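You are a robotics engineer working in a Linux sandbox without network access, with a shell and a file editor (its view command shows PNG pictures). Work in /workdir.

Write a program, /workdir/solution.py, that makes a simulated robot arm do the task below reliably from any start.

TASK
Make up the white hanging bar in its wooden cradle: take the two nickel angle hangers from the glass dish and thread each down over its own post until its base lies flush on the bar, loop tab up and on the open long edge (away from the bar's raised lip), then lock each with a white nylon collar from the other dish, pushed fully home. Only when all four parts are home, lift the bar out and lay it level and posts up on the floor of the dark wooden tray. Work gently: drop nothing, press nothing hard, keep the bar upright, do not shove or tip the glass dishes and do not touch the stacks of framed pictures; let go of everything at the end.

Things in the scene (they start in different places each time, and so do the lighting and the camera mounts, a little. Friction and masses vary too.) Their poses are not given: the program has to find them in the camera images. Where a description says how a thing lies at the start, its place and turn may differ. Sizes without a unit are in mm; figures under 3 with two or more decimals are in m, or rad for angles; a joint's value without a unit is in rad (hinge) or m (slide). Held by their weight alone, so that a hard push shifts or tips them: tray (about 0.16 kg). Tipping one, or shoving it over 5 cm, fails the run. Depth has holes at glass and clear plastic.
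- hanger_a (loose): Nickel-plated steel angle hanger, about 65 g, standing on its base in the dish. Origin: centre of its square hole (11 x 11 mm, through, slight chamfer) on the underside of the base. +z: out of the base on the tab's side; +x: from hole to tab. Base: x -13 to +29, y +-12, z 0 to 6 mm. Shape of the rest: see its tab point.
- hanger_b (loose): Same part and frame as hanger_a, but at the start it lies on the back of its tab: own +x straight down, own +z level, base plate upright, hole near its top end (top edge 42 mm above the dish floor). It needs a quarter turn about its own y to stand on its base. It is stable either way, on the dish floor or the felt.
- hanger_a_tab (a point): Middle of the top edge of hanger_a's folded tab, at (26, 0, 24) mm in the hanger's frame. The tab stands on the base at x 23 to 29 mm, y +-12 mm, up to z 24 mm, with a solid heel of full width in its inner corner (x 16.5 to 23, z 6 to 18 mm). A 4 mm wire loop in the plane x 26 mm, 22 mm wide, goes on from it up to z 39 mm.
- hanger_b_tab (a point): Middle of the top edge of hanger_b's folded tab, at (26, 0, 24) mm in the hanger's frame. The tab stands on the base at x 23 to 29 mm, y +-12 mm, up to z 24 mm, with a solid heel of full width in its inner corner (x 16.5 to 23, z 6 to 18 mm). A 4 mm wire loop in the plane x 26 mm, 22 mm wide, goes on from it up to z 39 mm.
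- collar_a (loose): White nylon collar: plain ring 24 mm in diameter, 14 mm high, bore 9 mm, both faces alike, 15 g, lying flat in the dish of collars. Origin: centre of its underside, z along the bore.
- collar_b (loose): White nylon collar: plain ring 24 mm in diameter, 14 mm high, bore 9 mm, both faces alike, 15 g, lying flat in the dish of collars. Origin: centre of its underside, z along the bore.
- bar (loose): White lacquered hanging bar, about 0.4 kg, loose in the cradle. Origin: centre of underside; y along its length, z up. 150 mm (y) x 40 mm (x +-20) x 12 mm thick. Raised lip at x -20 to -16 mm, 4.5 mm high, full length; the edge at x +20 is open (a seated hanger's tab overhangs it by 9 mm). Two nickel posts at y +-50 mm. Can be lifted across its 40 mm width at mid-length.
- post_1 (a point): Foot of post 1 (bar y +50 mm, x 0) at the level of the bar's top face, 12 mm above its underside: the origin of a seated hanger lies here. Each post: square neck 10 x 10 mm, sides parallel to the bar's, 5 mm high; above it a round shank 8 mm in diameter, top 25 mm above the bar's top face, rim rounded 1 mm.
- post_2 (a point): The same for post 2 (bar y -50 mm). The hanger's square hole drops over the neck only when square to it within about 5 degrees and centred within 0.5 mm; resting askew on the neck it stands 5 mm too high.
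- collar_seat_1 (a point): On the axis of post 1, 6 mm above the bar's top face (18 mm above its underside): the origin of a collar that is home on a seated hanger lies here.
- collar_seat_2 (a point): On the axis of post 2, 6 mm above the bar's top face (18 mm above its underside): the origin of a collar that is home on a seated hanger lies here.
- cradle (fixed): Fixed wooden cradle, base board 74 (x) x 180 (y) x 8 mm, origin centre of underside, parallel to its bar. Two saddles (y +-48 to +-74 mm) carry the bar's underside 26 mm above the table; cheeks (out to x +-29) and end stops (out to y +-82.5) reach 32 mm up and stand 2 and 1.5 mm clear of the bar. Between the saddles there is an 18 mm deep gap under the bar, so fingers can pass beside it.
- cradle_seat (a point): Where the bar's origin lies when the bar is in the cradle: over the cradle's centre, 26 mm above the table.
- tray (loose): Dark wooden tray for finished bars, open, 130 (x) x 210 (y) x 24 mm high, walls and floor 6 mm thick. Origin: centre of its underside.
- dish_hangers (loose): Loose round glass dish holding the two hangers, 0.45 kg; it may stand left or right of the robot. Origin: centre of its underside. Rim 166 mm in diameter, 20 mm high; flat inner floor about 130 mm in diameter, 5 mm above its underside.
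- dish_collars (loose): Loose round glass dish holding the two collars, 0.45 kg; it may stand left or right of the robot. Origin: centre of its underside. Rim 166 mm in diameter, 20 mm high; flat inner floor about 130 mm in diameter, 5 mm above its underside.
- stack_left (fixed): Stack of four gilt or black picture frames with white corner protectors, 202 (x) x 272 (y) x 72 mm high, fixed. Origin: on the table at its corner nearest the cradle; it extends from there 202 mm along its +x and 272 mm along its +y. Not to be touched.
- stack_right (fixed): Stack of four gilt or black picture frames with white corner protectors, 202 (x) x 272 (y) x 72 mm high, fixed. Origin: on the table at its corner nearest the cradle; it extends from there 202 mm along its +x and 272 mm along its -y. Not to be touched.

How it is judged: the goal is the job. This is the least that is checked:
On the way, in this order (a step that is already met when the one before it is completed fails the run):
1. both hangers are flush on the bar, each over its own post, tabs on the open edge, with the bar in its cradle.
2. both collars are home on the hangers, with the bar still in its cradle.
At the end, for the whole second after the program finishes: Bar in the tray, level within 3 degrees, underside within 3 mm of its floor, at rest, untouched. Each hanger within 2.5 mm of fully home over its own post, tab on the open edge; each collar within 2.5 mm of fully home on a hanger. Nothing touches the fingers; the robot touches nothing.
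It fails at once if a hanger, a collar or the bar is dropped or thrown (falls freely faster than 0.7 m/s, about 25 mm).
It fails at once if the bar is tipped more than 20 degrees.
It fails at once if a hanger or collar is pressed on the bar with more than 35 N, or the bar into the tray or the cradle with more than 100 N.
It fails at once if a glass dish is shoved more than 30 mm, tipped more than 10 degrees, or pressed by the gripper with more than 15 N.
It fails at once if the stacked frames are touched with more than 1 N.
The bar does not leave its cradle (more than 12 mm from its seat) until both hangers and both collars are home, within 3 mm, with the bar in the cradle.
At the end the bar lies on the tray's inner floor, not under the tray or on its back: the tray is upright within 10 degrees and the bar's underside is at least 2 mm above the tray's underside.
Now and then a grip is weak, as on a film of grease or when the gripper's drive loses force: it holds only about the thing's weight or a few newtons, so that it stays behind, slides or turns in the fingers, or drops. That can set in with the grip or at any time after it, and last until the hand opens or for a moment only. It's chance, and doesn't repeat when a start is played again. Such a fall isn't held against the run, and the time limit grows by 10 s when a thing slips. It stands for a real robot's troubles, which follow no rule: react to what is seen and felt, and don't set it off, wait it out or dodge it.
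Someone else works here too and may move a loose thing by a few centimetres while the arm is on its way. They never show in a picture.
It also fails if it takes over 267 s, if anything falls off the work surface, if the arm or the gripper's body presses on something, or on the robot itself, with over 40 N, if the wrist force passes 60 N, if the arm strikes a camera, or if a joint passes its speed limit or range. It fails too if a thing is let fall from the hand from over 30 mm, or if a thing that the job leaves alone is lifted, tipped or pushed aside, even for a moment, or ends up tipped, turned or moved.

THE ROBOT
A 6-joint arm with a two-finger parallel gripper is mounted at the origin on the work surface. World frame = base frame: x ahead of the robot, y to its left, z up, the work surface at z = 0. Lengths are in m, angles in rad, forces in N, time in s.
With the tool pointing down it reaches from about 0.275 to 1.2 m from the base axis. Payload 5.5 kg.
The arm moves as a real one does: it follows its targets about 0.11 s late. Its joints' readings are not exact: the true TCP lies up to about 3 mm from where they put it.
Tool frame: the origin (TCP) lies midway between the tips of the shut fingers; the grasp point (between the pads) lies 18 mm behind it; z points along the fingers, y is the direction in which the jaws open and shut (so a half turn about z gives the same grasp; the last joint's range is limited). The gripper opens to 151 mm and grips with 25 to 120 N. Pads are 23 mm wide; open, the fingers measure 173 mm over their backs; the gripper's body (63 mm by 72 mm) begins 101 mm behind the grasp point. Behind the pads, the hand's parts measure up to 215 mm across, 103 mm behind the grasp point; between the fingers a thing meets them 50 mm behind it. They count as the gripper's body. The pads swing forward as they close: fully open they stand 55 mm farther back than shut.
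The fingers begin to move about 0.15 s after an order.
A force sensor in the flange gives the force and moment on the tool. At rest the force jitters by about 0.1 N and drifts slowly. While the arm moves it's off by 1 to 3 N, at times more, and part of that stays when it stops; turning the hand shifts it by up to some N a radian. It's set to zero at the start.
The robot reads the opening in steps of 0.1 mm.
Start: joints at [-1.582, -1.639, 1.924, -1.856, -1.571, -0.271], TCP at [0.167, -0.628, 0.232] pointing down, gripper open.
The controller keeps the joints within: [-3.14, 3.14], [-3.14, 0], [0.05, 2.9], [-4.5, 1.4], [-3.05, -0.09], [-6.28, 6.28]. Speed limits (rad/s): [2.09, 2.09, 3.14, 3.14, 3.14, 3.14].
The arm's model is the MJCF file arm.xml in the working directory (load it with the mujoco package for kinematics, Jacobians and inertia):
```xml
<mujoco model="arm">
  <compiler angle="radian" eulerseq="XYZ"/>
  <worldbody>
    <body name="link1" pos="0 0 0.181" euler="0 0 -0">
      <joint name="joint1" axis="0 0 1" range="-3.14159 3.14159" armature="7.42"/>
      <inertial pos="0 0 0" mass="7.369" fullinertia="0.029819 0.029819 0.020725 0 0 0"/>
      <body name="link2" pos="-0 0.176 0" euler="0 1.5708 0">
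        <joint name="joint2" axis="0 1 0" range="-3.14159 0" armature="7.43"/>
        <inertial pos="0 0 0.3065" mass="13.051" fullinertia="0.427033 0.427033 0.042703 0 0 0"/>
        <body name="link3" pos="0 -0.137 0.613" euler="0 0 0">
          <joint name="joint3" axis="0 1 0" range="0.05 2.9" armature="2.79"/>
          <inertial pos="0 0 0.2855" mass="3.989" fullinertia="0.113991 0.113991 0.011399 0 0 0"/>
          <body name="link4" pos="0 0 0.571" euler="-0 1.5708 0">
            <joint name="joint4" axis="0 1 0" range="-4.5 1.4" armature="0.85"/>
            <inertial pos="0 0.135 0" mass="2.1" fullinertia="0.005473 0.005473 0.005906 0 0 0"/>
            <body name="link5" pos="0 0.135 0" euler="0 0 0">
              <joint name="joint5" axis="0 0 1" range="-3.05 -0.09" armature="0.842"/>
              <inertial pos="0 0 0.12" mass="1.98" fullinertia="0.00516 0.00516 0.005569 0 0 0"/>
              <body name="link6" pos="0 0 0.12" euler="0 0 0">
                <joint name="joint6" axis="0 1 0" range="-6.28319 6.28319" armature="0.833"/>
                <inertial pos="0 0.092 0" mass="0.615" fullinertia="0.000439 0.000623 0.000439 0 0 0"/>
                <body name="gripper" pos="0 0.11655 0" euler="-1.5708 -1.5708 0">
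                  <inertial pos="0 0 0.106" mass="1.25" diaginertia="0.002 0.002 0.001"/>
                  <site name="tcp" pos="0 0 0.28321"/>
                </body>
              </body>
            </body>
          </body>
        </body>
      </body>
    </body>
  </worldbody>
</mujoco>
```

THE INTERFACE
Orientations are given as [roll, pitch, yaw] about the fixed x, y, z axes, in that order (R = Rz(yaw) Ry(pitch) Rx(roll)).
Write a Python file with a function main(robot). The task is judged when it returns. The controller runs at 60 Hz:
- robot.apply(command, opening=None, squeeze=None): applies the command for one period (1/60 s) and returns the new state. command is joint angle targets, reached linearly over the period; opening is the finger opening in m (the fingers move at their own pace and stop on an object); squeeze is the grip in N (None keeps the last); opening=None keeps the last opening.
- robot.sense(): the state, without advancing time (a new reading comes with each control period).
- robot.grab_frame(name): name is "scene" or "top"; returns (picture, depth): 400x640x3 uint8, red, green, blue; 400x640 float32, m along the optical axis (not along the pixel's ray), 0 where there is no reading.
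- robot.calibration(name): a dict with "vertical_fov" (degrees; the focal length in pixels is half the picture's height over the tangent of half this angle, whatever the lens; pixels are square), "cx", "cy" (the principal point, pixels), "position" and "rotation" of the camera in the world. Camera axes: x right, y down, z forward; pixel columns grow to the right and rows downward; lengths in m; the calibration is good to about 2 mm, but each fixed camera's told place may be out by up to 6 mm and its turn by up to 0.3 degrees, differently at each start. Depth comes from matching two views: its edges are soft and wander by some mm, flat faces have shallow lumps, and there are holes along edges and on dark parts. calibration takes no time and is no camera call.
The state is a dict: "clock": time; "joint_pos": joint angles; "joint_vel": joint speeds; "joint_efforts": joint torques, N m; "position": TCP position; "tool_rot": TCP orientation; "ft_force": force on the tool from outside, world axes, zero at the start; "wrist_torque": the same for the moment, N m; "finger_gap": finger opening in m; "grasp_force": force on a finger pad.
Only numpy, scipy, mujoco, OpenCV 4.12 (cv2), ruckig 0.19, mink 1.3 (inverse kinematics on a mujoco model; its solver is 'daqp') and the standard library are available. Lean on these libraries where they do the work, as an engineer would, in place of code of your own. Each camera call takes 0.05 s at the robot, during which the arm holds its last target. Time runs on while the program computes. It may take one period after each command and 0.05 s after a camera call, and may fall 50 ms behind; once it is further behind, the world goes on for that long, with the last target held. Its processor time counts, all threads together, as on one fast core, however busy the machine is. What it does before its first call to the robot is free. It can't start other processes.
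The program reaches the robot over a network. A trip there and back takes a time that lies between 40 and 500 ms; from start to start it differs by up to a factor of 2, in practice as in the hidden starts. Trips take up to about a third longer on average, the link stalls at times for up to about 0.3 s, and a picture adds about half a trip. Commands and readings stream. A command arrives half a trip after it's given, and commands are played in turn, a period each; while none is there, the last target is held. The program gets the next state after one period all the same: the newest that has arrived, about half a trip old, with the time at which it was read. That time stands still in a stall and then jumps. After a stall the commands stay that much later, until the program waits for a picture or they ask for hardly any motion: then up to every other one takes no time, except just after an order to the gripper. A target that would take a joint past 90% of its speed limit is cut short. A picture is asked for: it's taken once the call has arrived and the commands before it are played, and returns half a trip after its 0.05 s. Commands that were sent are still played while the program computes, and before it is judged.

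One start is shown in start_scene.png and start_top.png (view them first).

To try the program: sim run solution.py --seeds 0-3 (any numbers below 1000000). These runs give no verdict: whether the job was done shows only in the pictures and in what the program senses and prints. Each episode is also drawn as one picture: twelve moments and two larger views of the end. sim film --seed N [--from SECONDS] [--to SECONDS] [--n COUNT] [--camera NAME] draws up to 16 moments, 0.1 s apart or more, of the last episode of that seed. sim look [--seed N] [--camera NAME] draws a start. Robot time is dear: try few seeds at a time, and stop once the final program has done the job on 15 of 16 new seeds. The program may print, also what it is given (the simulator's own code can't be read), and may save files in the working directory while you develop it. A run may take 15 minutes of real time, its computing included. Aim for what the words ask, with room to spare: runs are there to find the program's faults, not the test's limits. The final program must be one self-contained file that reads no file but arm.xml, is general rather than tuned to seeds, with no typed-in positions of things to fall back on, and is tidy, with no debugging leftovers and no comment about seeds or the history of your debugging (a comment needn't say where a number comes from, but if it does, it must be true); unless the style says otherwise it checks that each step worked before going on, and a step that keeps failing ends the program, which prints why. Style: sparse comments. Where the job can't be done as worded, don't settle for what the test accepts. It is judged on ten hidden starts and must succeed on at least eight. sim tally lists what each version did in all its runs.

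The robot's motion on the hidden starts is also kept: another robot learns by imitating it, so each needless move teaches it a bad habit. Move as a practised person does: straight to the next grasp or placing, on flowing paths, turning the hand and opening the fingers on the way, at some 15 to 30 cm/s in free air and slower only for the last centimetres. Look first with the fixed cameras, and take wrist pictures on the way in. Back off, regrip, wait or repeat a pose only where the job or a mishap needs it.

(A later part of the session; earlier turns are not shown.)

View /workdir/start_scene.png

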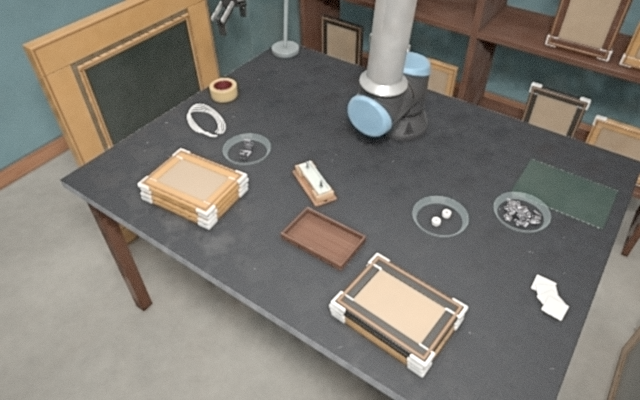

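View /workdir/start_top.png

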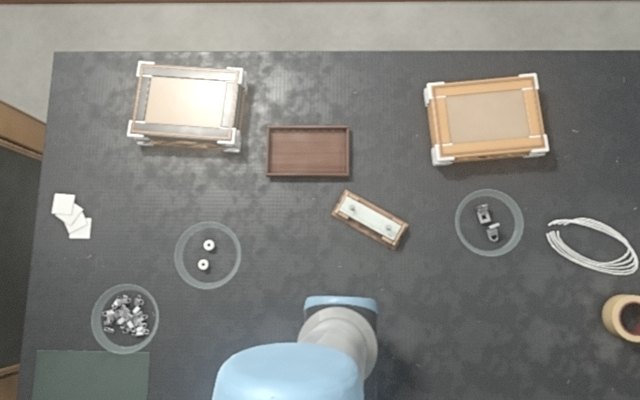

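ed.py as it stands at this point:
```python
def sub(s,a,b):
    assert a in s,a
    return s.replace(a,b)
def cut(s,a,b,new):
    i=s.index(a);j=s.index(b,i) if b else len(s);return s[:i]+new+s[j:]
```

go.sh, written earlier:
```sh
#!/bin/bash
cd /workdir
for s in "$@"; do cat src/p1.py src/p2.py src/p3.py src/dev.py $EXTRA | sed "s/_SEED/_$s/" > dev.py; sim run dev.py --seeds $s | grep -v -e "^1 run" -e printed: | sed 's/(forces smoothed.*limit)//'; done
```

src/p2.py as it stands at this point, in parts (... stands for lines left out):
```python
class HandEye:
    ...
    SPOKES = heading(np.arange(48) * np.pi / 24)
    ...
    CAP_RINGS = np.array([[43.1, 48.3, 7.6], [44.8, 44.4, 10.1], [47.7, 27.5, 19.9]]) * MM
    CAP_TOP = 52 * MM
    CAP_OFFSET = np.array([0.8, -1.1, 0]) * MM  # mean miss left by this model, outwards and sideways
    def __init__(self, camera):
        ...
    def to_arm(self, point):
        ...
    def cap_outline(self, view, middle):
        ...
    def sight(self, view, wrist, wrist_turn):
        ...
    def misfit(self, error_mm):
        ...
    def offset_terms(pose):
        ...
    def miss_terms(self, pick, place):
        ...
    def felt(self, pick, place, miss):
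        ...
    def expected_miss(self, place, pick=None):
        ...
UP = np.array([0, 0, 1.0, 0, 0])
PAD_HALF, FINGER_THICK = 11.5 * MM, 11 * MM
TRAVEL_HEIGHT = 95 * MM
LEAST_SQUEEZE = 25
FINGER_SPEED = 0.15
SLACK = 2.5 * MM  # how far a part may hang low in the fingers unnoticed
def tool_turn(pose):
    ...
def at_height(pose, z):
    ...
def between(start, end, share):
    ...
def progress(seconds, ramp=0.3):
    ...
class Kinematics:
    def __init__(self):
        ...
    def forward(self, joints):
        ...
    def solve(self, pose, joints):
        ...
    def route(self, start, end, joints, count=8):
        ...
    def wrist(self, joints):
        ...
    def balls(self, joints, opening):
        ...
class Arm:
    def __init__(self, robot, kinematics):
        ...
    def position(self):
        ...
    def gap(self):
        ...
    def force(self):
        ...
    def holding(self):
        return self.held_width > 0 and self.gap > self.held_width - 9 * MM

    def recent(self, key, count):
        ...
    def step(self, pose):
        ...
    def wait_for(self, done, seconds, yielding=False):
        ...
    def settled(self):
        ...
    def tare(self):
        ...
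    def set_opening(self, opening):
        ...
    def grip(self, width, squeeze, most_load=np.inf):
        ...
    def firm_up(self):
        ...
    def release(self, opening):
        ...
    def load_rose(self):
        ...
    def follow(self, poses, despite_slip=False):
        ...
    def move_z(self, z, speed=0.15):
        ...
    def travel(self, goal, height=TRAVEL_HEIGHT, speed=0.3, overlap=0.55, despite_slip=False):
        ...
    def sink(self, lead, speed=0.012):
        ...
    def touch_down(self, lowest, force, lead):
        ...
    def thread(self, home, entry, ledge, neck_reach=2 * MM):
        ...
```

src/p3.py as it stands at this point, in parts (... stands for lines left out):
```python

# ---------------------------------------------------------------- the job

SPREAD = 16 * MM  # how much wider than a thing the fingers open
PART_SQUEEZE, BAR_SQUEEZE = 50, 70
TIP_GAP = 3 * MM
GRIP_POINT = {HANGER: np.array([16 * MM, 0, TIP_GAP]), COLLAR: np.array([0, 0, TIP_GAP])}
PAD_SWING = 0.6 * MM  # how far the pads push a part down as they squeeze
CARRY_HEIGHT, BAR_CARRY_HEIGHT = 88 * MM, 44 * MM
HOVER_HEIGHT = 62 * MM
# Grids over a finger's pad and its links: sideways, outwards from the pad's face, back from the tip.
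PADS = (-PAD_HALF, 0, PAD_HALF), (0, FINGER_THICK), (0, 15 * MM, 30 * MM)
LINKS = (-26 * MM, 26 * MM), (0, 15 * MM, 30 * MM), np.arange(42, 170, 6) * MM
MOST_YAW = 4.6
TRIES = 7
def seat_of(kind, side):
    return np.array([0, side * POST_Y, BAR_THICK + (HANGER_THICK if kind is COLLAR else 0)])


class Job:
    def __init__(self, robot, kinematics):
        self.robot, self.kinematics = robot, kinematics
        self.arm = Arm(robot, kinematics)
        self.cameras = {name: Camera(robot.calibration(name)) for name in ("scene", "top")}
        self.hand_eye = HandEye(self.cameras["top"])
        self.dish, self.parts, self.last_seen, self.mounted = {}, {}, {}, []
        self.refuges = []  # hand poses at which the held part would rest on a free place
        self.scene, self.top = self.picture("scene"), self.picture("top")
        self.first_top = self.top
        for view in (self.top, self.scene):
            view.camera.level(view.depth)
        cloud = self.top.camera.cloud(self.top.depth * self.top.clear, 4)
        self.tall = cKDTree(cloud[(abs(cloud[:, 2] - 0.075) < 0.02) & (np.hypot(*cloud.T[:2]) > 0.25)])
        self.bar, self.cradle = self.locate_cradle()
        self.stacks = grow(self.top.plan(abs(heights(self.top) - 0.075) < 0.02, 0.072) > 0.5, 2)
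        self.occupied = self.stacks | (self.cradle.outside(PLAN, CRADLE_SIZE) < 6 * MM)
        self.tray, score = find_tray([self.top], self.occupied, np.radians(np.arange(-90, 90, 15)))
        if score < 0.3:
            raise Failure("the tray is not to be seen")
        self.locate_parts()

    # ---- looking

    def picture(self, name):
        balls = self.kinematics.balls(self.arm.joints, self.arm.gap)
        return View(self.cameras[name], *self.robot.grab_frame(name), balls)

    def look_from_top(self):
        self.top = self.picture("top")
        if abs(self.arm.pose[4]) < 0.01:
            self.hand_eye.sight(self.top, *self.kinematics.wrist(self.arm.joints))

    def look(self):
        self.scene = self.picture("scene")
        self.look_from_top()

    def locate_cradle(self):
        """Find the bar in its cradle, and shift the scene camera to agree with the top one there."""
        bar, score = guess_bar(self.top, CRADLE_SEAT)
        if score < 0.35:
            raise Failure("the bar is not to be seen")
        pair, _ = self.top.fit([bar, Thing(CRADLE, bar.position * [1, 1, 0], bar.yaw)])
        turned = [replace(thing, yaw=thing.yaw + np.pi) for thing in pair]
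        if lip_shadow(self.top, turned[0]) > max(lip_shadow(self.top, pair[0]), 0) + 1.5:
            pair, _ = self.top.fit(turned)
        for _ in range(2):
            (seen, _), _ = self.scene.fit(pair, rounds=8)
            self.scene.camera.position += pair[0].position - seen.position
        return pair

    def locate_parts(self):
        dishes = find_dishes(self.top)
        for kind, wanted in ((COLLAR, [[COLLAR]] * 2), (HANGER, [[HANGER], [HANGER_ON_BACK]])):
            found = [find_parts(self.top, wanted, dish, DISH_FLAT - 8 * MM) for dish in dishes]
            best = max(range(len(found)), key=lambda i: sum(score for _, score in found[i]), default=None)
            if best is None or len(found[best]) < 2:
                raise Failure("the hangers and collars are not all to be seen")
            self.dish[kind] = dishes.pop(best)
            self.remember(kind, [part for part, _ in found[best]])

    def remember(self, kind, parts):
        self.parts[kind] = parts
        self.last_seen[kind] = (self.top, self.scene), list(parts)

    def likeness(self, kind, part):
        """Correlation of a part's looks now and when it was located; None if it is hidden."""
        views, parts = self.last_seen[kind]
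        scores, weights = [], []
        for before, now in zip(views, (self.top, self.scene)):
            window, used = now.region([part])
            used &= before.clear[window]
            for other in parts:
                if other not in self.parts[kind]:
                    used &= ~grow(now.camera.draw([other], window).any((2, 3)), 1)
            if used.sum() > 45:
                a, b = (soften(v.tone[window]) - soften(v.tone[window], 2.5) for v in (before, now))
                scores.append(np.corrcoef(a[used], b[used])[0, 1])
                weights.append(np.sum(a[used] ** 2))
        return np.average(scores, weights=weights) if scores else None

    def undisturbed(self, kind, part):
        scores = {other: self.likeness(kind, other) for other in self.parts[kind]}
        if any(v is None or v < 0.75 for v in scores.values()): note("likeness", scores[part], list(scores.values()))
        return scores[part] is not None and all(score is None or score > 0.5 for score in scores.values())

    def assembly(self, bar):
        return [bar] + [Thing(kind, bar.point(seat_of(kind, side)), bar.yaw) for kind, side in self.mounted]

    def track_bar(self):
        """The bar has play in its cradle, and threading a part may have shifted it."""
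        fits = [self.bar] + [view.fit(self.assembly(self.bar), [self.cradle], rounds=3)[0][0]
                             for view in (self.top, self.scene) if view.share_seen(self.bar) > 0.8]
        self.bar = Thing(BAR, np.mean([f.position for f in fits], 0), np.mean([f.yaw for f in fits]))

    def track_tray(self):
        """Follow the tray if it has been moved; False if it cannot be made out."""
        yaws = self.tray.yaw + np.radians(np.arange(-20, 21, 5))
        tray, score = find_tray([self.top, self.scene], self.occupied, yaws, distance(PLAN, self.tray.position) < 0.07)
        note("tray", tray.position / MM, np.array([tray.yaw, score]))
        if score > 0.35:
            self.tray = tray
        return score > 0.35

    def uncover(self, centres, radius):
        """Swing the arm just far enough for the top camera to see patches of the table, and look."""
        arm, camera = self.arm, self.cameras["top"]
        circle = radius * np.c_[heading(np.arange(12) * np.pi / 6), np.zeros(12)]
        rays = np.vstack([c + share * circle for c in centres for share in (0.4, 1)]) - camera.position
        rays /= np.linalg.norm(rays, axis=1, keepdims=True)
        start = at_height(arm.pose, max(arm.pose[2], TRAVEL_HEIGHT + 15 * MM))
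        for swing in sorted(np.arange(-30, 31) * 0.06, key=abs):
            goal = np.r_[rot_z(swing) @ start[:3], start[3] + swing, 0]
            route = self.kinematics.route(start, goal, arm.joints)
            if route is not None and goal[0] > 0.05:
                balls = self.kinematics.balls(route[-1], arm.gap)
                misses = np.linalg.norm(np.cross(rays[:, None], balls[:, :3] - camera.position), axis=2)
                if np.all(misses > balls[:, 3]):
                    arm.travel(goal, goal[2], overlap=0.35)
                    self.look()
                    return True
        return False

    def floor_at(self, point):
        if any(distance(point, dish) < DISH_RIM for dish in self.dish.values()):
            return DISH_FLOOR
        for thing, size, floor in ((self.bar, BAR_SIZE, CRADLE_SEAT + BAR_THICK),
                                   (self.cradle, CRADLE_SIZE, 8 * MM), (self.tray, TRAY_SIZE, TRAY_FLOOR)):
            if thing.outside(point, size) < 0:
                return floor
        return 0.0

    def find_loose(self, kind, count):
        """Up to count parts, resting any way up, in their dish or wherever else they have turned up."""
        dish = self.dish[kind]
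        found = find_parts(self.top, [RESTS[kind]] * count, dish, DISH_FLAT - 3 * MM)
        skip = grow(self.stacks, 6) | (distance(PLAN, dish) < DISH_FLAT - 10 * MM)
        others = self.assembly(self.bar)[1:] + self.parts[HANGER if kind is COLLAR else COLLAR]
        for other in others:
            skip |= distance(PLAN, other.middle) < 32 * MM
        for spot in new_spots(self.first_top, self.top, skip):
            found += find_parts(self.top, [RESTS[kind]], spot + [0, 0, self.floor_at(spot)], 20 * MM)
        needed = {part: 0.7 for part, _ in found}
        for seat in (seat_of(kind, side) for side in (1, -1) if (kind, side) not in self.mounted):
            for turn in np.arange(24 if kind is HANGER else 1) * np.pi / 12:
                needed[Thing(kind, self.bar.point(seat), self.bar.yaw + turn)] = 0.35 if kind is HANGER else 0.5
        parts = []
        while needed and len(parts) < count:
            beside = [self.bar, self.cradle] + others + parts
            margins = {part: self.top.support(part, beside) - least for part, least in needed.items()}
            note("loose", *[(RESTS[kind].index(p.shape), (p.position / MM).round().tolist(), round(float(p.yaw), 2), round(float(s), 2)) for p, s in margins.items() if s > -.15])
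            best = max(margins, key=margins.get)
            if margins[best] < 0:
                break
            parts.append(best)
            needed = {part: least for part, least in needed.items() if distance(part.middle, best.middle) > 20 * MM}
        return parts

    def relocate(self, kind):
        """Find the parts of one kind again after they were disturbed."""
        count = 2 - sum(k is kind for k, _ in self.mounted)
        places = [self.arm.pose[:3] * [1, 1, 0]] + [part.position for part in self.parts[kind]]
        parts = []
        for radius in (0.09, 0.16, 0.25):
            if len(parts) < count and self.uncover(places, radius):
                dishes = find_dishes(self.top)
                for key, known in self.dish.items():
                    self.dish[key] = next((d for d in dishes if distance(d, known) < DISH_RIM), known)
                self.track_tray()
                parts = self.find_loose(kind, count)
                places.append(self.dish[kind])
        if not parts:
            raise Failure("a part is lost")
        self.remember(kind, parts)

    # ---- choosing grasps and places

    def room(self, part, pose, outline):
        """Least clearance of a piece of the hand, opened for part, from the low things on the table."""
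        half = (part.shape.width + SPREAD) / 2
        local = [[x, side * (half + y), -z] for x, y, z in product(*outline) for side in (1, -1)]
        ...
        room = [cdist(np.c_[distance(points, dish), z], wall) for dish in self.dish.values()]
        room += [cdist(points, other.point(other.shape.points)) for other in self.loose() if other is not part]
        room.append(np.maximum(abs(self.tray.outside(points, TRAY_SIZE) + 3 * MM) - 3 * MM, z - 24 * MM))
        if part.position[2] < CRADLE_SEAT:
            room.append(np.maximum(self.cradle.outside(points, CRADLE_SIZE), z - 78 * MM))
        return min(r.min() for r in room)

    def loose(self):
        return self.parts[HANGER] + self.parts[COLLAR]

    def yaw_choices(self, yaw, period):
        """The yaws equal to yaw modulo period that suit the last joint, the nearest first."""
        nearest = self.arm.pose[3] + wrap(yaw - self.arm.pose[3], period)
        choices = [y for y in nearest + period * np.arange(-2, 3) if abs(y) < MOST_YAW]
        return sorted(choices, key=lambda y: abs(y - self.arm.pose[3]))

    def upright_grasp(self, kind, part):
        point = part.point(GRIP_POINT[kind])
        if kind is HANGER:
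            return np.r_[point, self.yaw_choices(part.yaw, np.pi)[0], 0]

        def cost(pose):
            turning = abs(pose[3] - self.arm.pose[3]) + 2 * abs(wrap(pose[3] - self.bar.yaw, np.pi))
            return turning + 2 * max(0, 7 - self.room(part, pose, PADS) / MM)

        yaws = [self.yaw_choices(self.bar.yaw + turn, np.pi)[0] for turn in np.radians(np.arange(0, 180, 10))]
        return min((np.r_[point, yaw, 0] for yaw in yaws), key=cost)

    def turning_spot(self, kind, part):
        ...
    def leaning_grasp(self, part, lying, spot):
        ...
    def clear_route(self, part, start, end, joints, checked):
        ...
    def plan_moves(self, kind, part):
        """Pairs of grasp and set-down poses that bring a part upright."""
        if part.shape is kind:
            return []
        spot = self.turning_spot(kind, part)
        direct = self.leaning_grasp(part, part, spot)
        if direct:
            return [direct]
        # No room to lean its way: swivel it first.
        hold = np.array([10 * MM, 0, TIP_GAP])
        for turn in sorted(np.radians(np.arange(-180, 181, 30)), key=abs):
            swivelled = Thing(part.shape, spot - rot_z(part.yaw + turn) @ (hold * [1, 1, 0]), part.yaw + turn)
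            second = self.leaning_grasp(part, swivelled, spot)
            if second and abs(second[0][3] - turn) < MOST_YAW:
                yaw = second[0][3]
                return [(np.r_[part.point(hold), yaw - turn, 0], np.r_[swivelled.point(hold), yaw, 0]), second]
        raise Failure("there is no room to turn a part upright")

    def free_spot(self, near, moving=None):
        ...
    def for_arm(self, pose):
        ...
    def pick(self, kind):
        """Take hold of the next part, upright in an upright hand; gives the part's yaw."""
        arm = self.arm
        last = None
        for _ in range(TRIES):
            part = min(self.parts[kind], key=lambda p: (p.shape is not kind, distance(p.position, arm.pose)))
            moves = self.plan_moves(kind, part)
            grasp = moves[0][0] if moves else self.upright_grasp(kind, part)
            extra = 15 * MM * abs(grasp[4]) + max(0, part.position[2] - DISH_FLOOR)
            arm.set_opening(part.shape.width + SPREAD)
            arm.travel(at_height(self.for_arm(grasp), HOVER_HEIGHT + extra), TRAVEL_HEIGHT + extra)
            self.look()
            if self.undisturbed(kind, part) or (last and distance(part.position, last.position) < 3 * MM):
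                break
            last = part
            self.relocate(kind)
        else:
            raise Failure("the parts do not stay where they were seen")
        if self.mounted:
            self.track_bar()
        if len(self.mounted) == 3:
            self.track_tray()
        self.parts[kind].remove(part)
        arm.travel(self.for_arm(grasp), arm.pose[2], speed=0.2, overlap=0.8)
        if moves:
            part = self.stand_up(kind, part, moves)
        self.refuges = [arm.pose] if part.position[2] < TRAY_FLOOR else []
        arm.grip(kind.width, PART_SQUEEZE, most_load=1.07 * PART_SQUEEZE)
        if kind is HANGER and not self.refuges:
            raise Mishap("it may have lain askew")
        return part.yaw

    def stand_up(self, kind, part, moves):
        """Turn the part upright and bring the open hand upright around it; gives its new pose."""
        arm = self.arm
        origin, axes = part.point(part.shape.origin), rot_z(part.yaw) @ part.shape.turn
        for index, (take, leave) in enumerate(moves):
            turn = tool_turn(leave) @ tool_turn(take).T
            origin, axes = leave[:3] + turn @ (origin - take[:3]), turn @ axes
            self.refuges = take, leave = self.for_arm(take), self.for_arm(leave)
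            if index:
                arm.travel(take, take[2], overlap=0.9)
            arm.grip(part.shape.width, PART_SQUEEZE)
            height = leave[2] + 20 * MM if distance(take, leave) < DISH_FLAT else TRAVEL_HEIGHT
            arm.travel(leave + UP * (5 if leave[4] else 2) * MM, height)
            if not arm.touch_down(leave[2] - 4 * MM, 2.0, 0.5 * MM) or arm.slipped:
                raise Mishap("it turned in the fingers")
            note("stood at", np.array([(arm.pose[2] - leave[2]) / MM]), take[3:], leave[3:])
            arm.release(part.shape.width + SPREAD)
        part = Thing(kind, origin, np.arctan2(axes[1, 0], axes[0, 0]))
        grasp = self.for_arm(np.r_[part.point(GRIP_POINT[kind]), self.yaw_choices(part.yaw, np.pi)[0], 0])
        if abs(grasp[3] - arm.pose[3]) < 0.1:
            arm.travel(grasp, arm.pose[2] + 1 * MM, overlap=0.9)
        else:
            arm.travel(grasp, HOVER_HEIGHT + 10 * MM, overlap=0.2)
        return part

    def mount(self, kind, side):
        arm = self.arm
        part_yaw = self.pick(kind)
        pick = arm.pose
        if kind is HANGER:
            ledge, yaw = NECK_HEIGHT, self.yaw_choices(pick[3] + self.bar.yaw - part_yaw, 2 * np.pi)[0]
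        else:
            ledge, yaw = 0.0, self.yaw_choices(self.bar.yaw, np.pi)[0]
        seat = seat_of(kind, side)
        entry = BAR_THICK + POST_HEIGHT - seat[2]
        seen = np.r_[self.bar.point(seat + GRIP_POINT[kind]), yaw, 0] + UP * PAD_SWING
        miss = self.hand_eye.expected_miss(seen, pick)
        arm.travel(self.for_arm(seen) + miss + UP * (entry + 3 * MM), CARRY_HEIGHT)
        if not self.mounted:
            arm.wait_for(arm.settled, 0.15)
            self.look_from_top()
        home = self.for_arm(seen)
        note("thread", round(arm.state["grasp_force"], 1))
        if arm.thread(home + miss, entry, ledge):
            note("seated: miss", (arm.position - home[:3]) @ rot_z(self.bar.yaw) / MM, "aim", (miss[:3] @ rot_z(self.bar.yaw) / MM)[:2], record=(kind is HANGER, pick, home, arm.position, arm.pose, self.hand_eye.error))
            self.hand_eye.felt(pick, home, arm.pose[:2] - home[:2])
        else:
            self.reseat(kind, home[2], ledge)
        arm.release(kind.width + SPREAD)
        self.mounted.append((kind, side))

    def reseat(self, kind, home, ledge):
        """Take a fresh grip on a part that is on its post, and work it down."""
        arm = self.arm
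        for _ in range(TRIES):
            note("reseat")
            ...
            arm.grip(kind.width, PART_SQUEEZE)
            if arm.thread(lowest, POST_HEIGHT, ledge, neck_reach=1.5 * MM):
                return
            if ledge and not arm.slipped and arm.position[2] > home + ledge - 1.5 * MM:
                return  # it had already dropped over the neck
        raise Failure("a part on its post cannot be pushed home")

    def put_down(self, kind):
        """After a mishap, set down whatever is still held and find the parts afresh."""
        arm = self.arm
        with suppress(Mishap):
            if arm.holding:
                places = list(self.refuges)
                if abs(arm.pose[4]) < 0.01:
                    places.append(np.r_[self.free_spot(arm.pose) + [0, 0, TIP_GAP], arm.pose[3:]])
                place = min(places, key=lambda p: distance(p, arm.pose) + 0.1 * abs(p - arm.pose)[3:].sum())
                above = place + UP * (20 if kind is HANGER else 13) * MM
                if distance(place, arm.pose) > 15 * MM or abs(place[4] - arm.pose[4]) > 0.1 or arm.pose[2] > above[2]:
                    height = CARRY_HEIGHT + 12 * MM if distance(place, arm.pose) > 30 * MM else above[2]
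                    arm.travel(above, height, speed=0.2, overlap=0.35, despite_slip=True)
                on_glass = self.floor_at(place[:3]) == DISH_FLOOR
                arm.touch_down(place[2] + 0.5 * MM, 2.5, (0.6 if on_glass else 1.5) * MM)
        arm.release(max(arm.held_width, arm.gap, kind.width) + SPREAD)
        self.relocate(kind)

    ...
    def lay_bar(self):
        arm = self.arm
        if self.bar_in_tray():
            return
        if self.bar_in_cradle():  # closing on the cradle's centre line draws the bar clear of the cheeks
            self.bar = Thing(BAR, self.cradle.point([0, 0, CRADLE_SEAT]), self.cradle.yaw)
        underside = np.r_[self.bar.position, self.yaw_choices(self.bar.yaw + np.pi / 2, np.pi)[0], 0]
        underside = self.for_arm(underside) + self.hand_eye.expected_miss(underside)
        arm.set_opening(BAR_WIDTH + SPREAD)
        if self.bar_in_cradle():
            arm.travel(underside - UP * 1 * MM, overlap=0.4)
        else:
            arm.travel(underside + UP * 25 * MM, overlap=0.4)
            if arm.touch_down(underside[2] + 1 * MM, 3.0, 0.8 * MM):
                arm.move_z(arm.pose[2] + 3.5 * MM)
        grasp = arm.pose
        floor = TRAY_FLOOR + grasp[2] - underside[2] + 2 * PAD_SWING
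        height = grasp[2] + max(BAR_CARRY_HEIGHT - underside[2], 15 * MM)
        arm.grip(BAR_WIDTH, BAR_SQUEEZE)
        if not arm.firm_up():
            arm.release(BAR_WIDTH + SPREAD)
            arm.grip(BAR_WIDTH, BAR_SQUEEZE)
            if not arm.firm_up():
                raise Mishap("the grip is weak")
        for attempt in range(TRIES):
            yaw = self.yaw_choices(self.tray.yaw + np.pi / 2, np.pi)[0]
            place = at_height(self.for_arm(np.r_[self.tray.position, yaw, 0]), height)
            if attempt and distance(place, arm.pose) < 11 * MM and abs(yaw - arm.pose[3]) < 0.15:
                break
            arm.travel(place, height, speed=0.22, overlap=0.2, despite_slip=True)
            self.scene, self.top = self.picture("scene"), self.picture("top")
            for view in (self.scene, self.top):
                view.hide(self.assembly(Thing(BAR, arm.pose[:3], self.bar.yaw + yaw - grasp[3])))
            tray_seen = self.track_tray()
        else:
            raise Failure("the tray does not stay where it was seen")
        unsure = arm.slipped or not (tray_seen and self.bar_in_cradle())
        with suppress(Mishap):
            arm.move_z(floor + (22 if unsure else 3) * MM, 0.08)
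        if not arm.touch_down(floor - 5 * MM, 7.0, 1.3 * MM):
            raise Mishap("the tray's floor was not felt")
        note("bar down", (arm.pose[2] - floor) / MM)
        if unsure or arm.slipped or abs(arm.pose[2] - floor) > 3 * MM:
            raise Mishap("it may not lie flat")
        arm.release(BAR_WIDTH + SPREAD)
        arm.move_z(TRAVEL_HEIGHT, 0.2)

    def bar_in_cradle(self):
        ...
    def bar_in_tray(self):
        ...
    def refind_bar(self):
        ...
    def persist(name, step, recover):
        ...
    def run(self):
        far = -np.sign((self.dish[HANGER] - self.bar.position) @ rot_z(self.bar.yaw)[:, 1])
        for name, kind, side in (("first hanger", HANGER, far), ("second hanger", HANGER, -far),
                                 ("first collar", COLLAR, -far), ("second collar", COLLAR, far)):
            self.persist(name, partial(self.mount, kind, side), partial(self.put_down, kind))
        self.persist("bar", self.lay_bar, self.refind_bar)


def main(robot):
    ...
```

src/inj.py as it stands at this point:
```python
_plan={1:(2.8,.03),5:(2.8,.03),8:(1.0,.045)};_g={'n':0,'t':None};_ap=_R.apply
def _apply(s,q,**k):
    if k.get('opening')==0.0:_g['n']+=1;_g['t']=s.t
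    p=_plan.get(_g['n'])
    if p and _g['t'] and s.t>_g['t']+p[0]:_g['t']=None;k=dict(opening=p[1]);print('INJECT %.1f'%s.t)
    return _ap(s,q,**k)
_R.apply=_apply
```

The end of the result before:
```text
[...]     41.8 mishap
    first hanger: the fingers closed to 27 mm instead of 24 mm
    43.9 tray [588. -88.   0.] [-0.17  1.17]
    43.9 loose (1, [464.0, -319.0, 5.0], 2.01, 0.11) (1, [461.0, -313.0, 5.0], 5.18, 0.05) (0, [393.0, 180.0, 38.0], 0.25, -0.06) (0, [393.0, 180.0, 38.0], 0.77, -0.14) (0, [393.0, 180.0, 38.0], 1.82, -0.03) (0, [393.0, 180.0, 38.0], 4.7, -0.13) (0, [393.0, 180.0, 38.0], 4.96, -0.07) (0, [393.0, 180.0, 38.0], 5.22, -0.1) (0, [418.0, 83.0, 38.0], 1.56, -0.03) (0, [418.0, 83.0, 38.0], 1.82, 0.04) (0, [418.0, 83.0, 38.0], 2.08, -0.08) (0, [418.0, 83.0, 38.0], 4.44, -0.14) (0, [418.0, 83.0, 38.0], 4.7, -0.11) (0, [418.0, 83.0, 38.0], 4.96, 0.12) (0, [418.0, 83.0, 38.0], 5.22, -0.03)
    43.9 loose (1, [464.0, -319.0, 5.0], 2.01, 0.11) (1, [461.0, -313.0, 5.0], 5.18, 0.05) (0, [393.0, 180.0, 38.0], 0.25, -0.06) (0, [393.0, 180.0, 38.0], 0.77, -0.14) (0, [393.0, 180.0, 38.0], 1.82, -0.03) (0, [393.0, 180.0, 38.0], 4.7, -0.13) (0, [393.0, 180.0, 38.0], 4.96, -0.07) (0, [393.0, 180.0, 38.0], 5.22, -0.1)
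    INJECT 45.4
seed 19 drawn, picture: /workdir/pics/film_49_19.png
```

```bash
cd /workdir; sim film --seed 19 --from 15.7 --to 43.9 --n 2 --camera top;sim film --seed 19 --from 44.5 --to 48.2 --n 4; ls -t pics | head -3; python -c "
import cv2,glob,os
f=sorted(glob.glob('pics/part*'),key=os.path.getmtime)[-2:]
a,b=[cv2.imread(x) for x in f];print(a.shape,b.shape)"
```

View /workdir/pics/film_49_19.png

```text
picture: /workdir/pics/part_2_19.png
picture: /workdir/pics/part_3_19.png
part_3_19.png
part_2_19.png
film_49_19.png
(450, 1200, 3) (900, 1200, 3)
```

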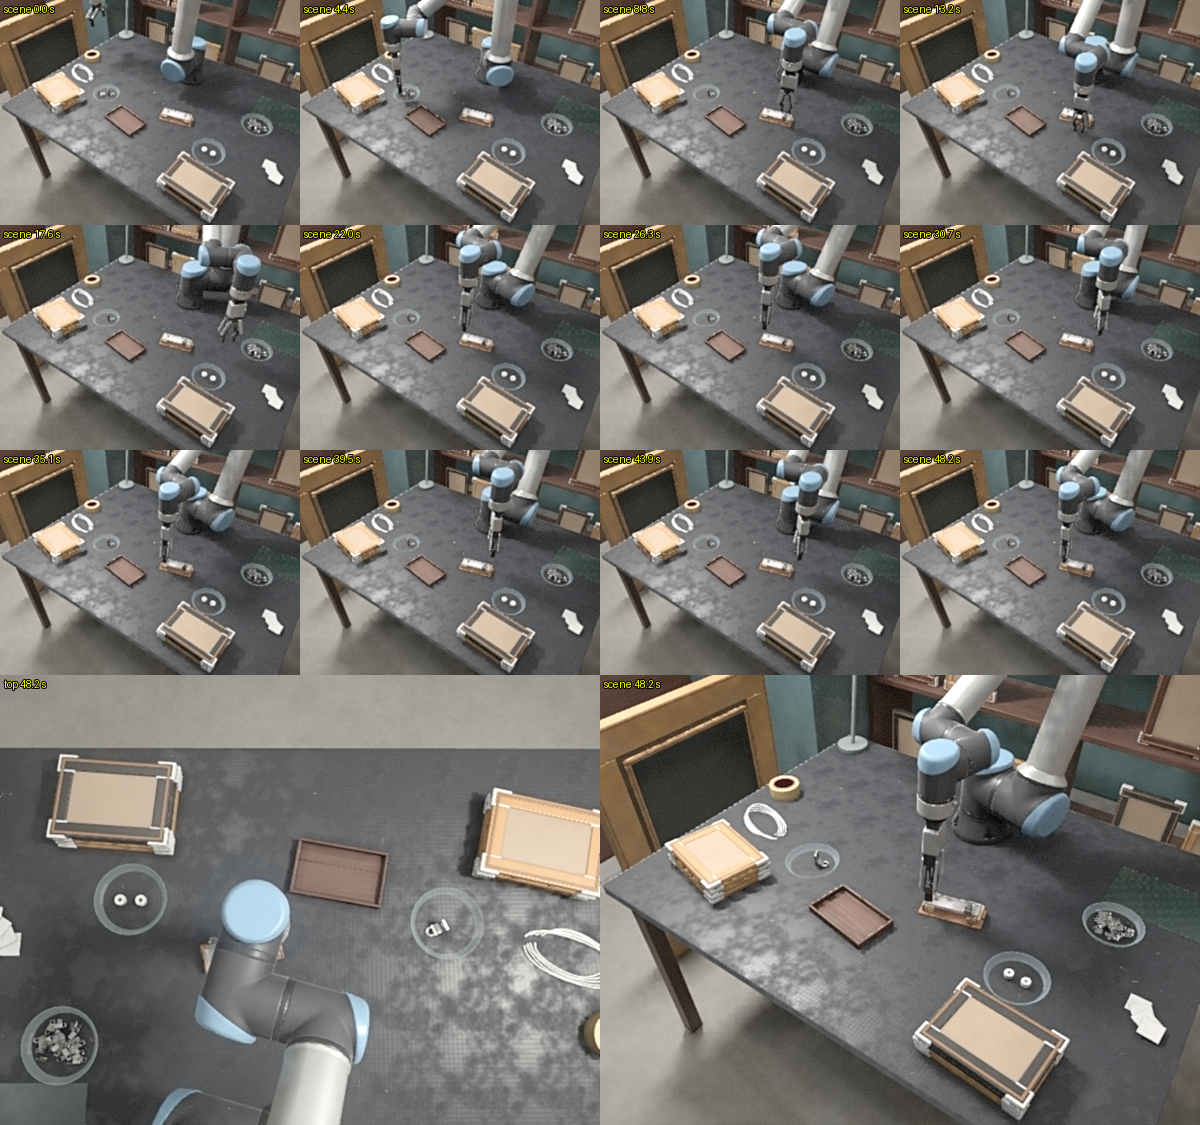

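```bash
cd /workdir; python - <<'E'
from ed import *
s=open('src/p2.py').read()
s=sub(s,"self.gap > self.held_width - 9 * MM","-9 * MM < self.gap - self.held_width < 3 * MM")
open('src/p2.py','w').write(s)
s=open('src/p3.py').read()
s=cut(s,"    def find_loose","    # ---- choosing",'''    def find_loose(self, kind, count, least):
        """Up to count parts, resting any way up, in their dish or wherever else they have turned up."""
        dish = self.dish[kind]
        fixed = [self.cradle] + self.assembly(self.bar) + self.parts[HANGER if kind is COLLAR else COLLAR]
        found = [part for part, _ in find_parts(self.top, [RESTS[kind]] * count, dish, DISH_FLAT - 3 * MM)]
        skip = grow(self.stacks, 6) | (distance(PLAN, dish) < DISH_FLAT - 10 * MM)
        skip |= np.min([distance(PLAN, place) for place in self.let_go_at + [dish]], 0) > 0.3
        for other in fixed[2:]:
            skip |= distance(PLAN, other.middle) < 32 * MM
        for spot in new_spots(self.first_top, self.top, skip):
            spot = spot + [0, 0, self.floor_at(spot)]
            found += [part for part, _ in find_parts(self.top, [RESTS[kind]], spot, 20 * MM)
                      if self.top.support(part, fixed) > self.first_top.support(part, fixed) + 0.25]
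        parts = []
        while found and len(parts) < count:
            support = {part: self.top.support(part, fixed + parts) for part in found}
            note("loose", *[(RESTS[kind].index(p.shape), (p.position / MM).round().tolist(), round(float(p.yaw), 2), round(float(s), 2)) for p, s in support.items() if s > .5])
            best = max(found, key=support.get)
            if support[best] < least:
                break
            parts.append(best)
            found = [part for part in found if distance(part.middle, best.middle) > 20 * MM]
        return parts

    def seen_on_post(self, kind, side):
        fixed = [self.cradle] + self.assembly(self.bar)
        poses = product(np.radians([-24, -12, 0, 12, 24]), (0, 6 * MM)) if kind is HANGER else [(0, 0)]
        parts = [Thing(kind, self.bar.point(seat_of(kind, side) + [0, 0, z]), self.bar.yaw + turn)
                 for turn, z in poses]
        part = max(parts, key=lambda p: self.top.support(p, fixed))
        least = max(0.1, self.first_top.support(part, fixed) + 0.4) if kind is HANGER else 0.48
        note("on post", self.top.support(part, fixed), least, self.top.share_seen(part))
        return self.top.share_seen(part) > 0.9 and self.top.support(part, fixed) > least

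    def relocate(self, kind, side=None):
        """Find the parts of one kind again; True if one has fallen over the post on that side."""
        count = 2 - sum(k is kind for k, _ in self.mounted)
        places = [self.arm.pose[:3] * [1, 1, 0]] + [part.position for part in self.parts[kind]]
        parts, on_post = [], False
        for radius, least in ((0.09, 0.72), (0.16, 0.72), (0.25, 0.72), (0.16, 0.5)):
            if len(parts) + on_post < count and self.uncover(places, radius):
                dishes = find_dishes(self.top)
                for key, known in self.dish.items():
                    self.dish[key] = next((d for d in dishes if distance(d, known) < DISH_RIM), known)
                self.track_tray()
                parts = self.find_loose(kind, count, least)
                on_post = len(parts) < count and side is not None and self.seen_on_post(kind, side)
                places += [self.dish[kind]] + self.let_go_at[-1:]
        if not (parts or on_post):
            raise Failure("a part is lost")
        self.remember(kind, parts)
        return on_post

''')
s=sub(s,"on a free place\n","on a free place\n        self.let_go_at, self.fell_on_post = [], False\n")
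s=sub(s,"        last = None\n","        last = None\n        if not self.parts[kind]:\n            self.relocate(kind)\n")
s=cut(s,"        arm.travel(self.for_arm(grasp), arm.pose[2], speed","    def stand_up",'''        perched = part.position[2] > TRAY_FLOOR
        if perched or self.room(part, grasp, PADS) < 2 * MM:
            note("cramped")
            if self.feel_down(self.for_arm(grasp), arm.pose[2]) or perched:
                self.refuges = [arm.pose] if grasp[4] else []
                arm.grip(part.shape.width, PART_SQUEEZE)
                raise Mishap("it lay awkwardly")
        else:
            arm.travel(self.for_arm(grasp), arm.pose[2], speed=0.2, overlap=0.8)
        if moves:
            part = self.stand_up(kind, part, moves)
        self.refuges = [arm.pose]
        arm.grip(kind.width, PART_SQUEEZE, most_load=1.07 * PART_SQUEEZE)
        return part.yaw

    def feel_down(self, grasp, height):
        """Go down to a grasp that may be obstructed; True if the fingers had to stop short."""
        self.arm.travel(grasp + UP * 25 * MM, height, overlap=0.4)
        blocked = self.arm.touch_down(grasp[2], 2.5, 0.6 * MM)
        if blocked:
            self.arm.move_z(self.arm.pose[2] + 3.5 * MM)
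        return blocked

''')
s=sub(s,'''        else:
            arm.travel(underside + UP * 25 * MM, overlap=0.4)
            if arm.touch_down(underside[2] + 1 * MM, 3.0, 0.8 * MM):
                arm.move_z(arm.pose[2] + 3.5 * MM)
''','''        else:
            self.feel_down(underside, TRAVEL_HEIGHT)
''')
s=sub(s,"        if part.shape is kind:\n            return []","        if part.shape is kind or self.awkward(part):\n            return []")
s=sub(s,"perched = part.position[2] > TRAY_FLOOR","awkward = self.awkward(part)").replace("perched","awkward")
s=sub(s,"    def loose(self):",'''    def awkward(self, part):
        """Whether a fallen part has to be moved clear of the cradle before it can be taken properly."""
        beside = part.shape not in RESTS and self.cradle.outside(part.middle, CRADLE_SIZE) < 25 * MM
        return beside or part.position[2] > TRAY_FLOOR + MM

    def loose(self):''')
s=sub(s,"self.refuges = [arm.pose] if grasp[4] else []","self.refuges = [arm.pose] if grasp[4] else []")
s=sub(s,'''        point = part.point(GRIP_POINT[kind])
        if kind is HANGER:''','''        point = part.point(GRIP_POINT.get(part.shape, LYING_GRIP_POINT))
        if part.shape is not COLLAR:''').replace("upright_grasp(self, kind, part)","upright_grasp(self, part)").replace("upright_grasp(kind, part)","upright_grasp(part)")
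s=sub(s,"hold = np.array([10 * MM, 0, TIP_GAP])","hold = LYING_GRIP_POINT")
s=sub(s,"PAD_SWING = 0.6","LYING_GRIP_POINT = np.array([9 * MM, 0, TIP_GAP])\nPAD_SWING = 0.6")
s=cut(s,"    def mount","        miss = self",'''    def mount(self, kind, side):
        ledge = NECK_HEIGHT if kind is HANGER else 0.0
        if self.fell_on_post:
            place = self.home_pose(kind, side, self.yaw_choices(self.bar.yaw, np.pi)[0])
            home = self.for_arm(place) + self.hand_eye.expected_miss(place)
            self.arm.set_opening(kind.width + 2 * SPREAD)
            self.feel_down(home + UP * ledge, TRAVEL_HEIGHT + ledge)
            self.reseat(kind, home[2], ledge)
        else:
            self.fetch_and_thread(kind, side, ledge)
        self.arm.release(kind.width + SPREAD)
        self.mounted.append((kind, side))
        self.fell_on_post = False

    def home_pose(self, kind, side, yaw):
        return np.r_[self.bar.point(seat_of(kind, side) + GRIP_POINT[kind]), yaw, 0] + UP * PAD_SWING

    def fetch_and_thread(self, kind, side, ledge):
        arm = self.arm
        part_yaw = self.pick(kind)
        pick = arm.pose
        turned = pick[3] + self.bar.yaw - part_yaw
        yaws = self.yaw_choices(turned, 2 * np.pi) if kind is HANGER else self.yaw_choices(self.bar.yaw, np.pi)
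        seen = self.home_pose(kind, side, yaws[0])
        entry = BAR_THICK + POST_HEIGHT - seat_of(kind, side)[2]
''')
s=sub(s,'''            self.reseat(kind, home[2], ledge)
        arm.release(kind.width + SPREAD)
        self.mounted.append((kind, side))
''','''            self.reseat(kind, home[2], ledge)
''')
s=sub(s,"def put_down(self, kind):","def put_down(self, kind, side):").replace("partial(self.put_down, kind)","partial(self.put_down, kind, side)")
s=sub(s,"kind.width) + SPREAD)\n        self.relocate(kind)","kind.width) + SPREAD)\n        self.let_go_at.append(arm.pose[:3] * [1, 1, 0])\n        self.fell_on_post = self.relocate(kind, side)")
open('src/p3.py','w').write(s)
E
cat > inj.sh <<'E'
#!/bin/bash
# usage: inj.sh seed "{parts mounted: (delay, opening)}"
cat > src/inj.py <<F
_plan=$2;_g={'t':None};_ap=_R.apply;_run=Job.run
def _jr(s):_g['J']=s;_run(s)
Job.run=_jr
def _apply(s,q,**k):
    if k.get('opening') is not None:_g['t']=s.t if k['opening']==0 else None
    p=_plan.get(len(_g['J'].mounted))
    if p and _g['t'] and s.t>_g['t']+p[0] and abs(_g['J'].arm.pose[4])<.01:_plan.pop(len(_g['J'].mounted));k=dict(opening=p[1]);print('INJECT %.1f'%s.t)
    return _ap(s,q,**k)
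_R.apply=_apply
F
EXTRA=src/inj.py ./go.sh $1
E
./inj.sh 19 "{0:(2.8,.03),1:(1.5,.03),2:(2.8,.03),3:(1.3,.03),4:(1.35,.046)}"
```

```text
seed 19: ran (172.37 s, 7.39 s of it while the program computed)
  peaks : {'wrist_N': 20.19, 'joint_speed': 0.63}
    INJECT 7.8
    8.1 WEAK 27.303519006818533
    8.3 mishap
    first hanger: it slipped in the fingers
    10.0 tray [588. -84.   0.] [-0.17  1.17]
    10.0 loose (1, [464.0, -319.0, 5.0], 2.02, 0.82) (1, [461.0, -313.0, 5.0], 5.19, 0.71)
    10.0 loose
    10.0 on post 0.5426139092919338 0.1 1.0
    20.8 reseat
    21.7   stuck 5.3
    34.9 stood at [0.77] [-1.13 -0.52] [-1.47  1.05]
    37.7 WEAK 17.884678971022367
    37.9 mishap
    second hanger: it slipped in the fingers
    INJECT 38.6
    41.1 tray [588. -84.   0.] [-0.17  1.16]
    41.1 loose (0, [475.0, -339.0, 5.0], 1.65, 0.89)
    47.2 thread 50.9
    50.9 seated: miss [ 0.24 -0.11 -0.07] aim [0. 0.]
    57.0 thread 50.6
    INJECT 57.7
    57.9 WEAK 19.082954647019506
    57.9 mishap
    first collar: it slipped in the fingers
    60.0 tray [588. -88.   0.] [-0.17  1.16]
    60.0 loose (0, [521.0, 410.0, 5.0], 0.0, 0.98)
    60.0 loose
    60.0 on post 0.8553428502272808 0.48 1.0
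    69.8 reseat
    73.3 tray [588. -84.   0.] [-0.17  1.17]
    INJECT 76.3
    76.6 WEAK 31.51665679855796
    76.8 mishap
    second collar: it slipped in the fingers
    78.5 tray [588. -88.   0.] [-0.17  1.17]
    78.5 loose (0, [456.0, 220.0, -0.0], 0.0, 0.98)
    80.6 tray [588. -84.   0.] [-0.17  1.17]
    84.4 thread 51.0
    87.1 seated: miss [ 0.35 -0.13  0.27] aim [0. 0.]
    INJECT 91.0
    91.4 WEAK 42.750760970983315
    91.7 mishap
    bar: it slipped in the fingers
    94.0 tray [584. -88.   0.] [-0.17  1.15]
    94.0 bar at [453.89 683.32   0.  ] -0.96747474140887 0.49646726 False False
    105.7 mishap
    bar: the fingers closed to 0 mm instead of 40 mm
    108.0 tray [588. -88.   0.] [-0.17  1.17]
    108.0 bar at [478.54  90.3   22.42] -2.1488169190028557 0.5306263 False False
    119.8 mishap
    bar: the fingers closed to 15 mm instead of 40 mm
    122.2 tray [584. -88.   0.] [-0.17  1.16]
    122.2 bar at [436.3  669.91   0.  ] -0.9420181699591872 0.5267776 False False
    133.5 mishap
    bar: the fingers closed to 0 mm instead of 40 mm
    136.0 tray [588. -84.   0.] [-0.17  1.17]
    136.0 bar at [447.94 679.79   0.  ] -0.9697955351585201 0.5128586 False False
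    144.9 mishap
    bar: the fingers closed to 0 mm instead of 40 mm
    147.3 tray [588. -84.   0.] [-0.17  1.17]
    147.3 bar at [447.64 679.68   0.  ] -0.9679550401491351 0.5373056 False False
    156.1 mishap
    bar: the fingers closed to 0 mm instead of 40 mm
    158.5 tray [588. -84.   0.] [-0.17  1.17]
    158.5 bar at [436.33 669.94   0.  ] -0.9475134638551475 0.5097493 False False
    167.4 mishap
    bar: the fingers closed to 0 mm instead of 40 mm
    169.9 tray [588. -84.   0.] [-0.17  1.17]
    169.9 bar at [452.15 681.56   0.  ] -0.9419614980679428 0.526089 False False
    Stopped: bar went wrong 7 times
seed 19 drawn, picture: /workdir/pics/film_50_19.png
```

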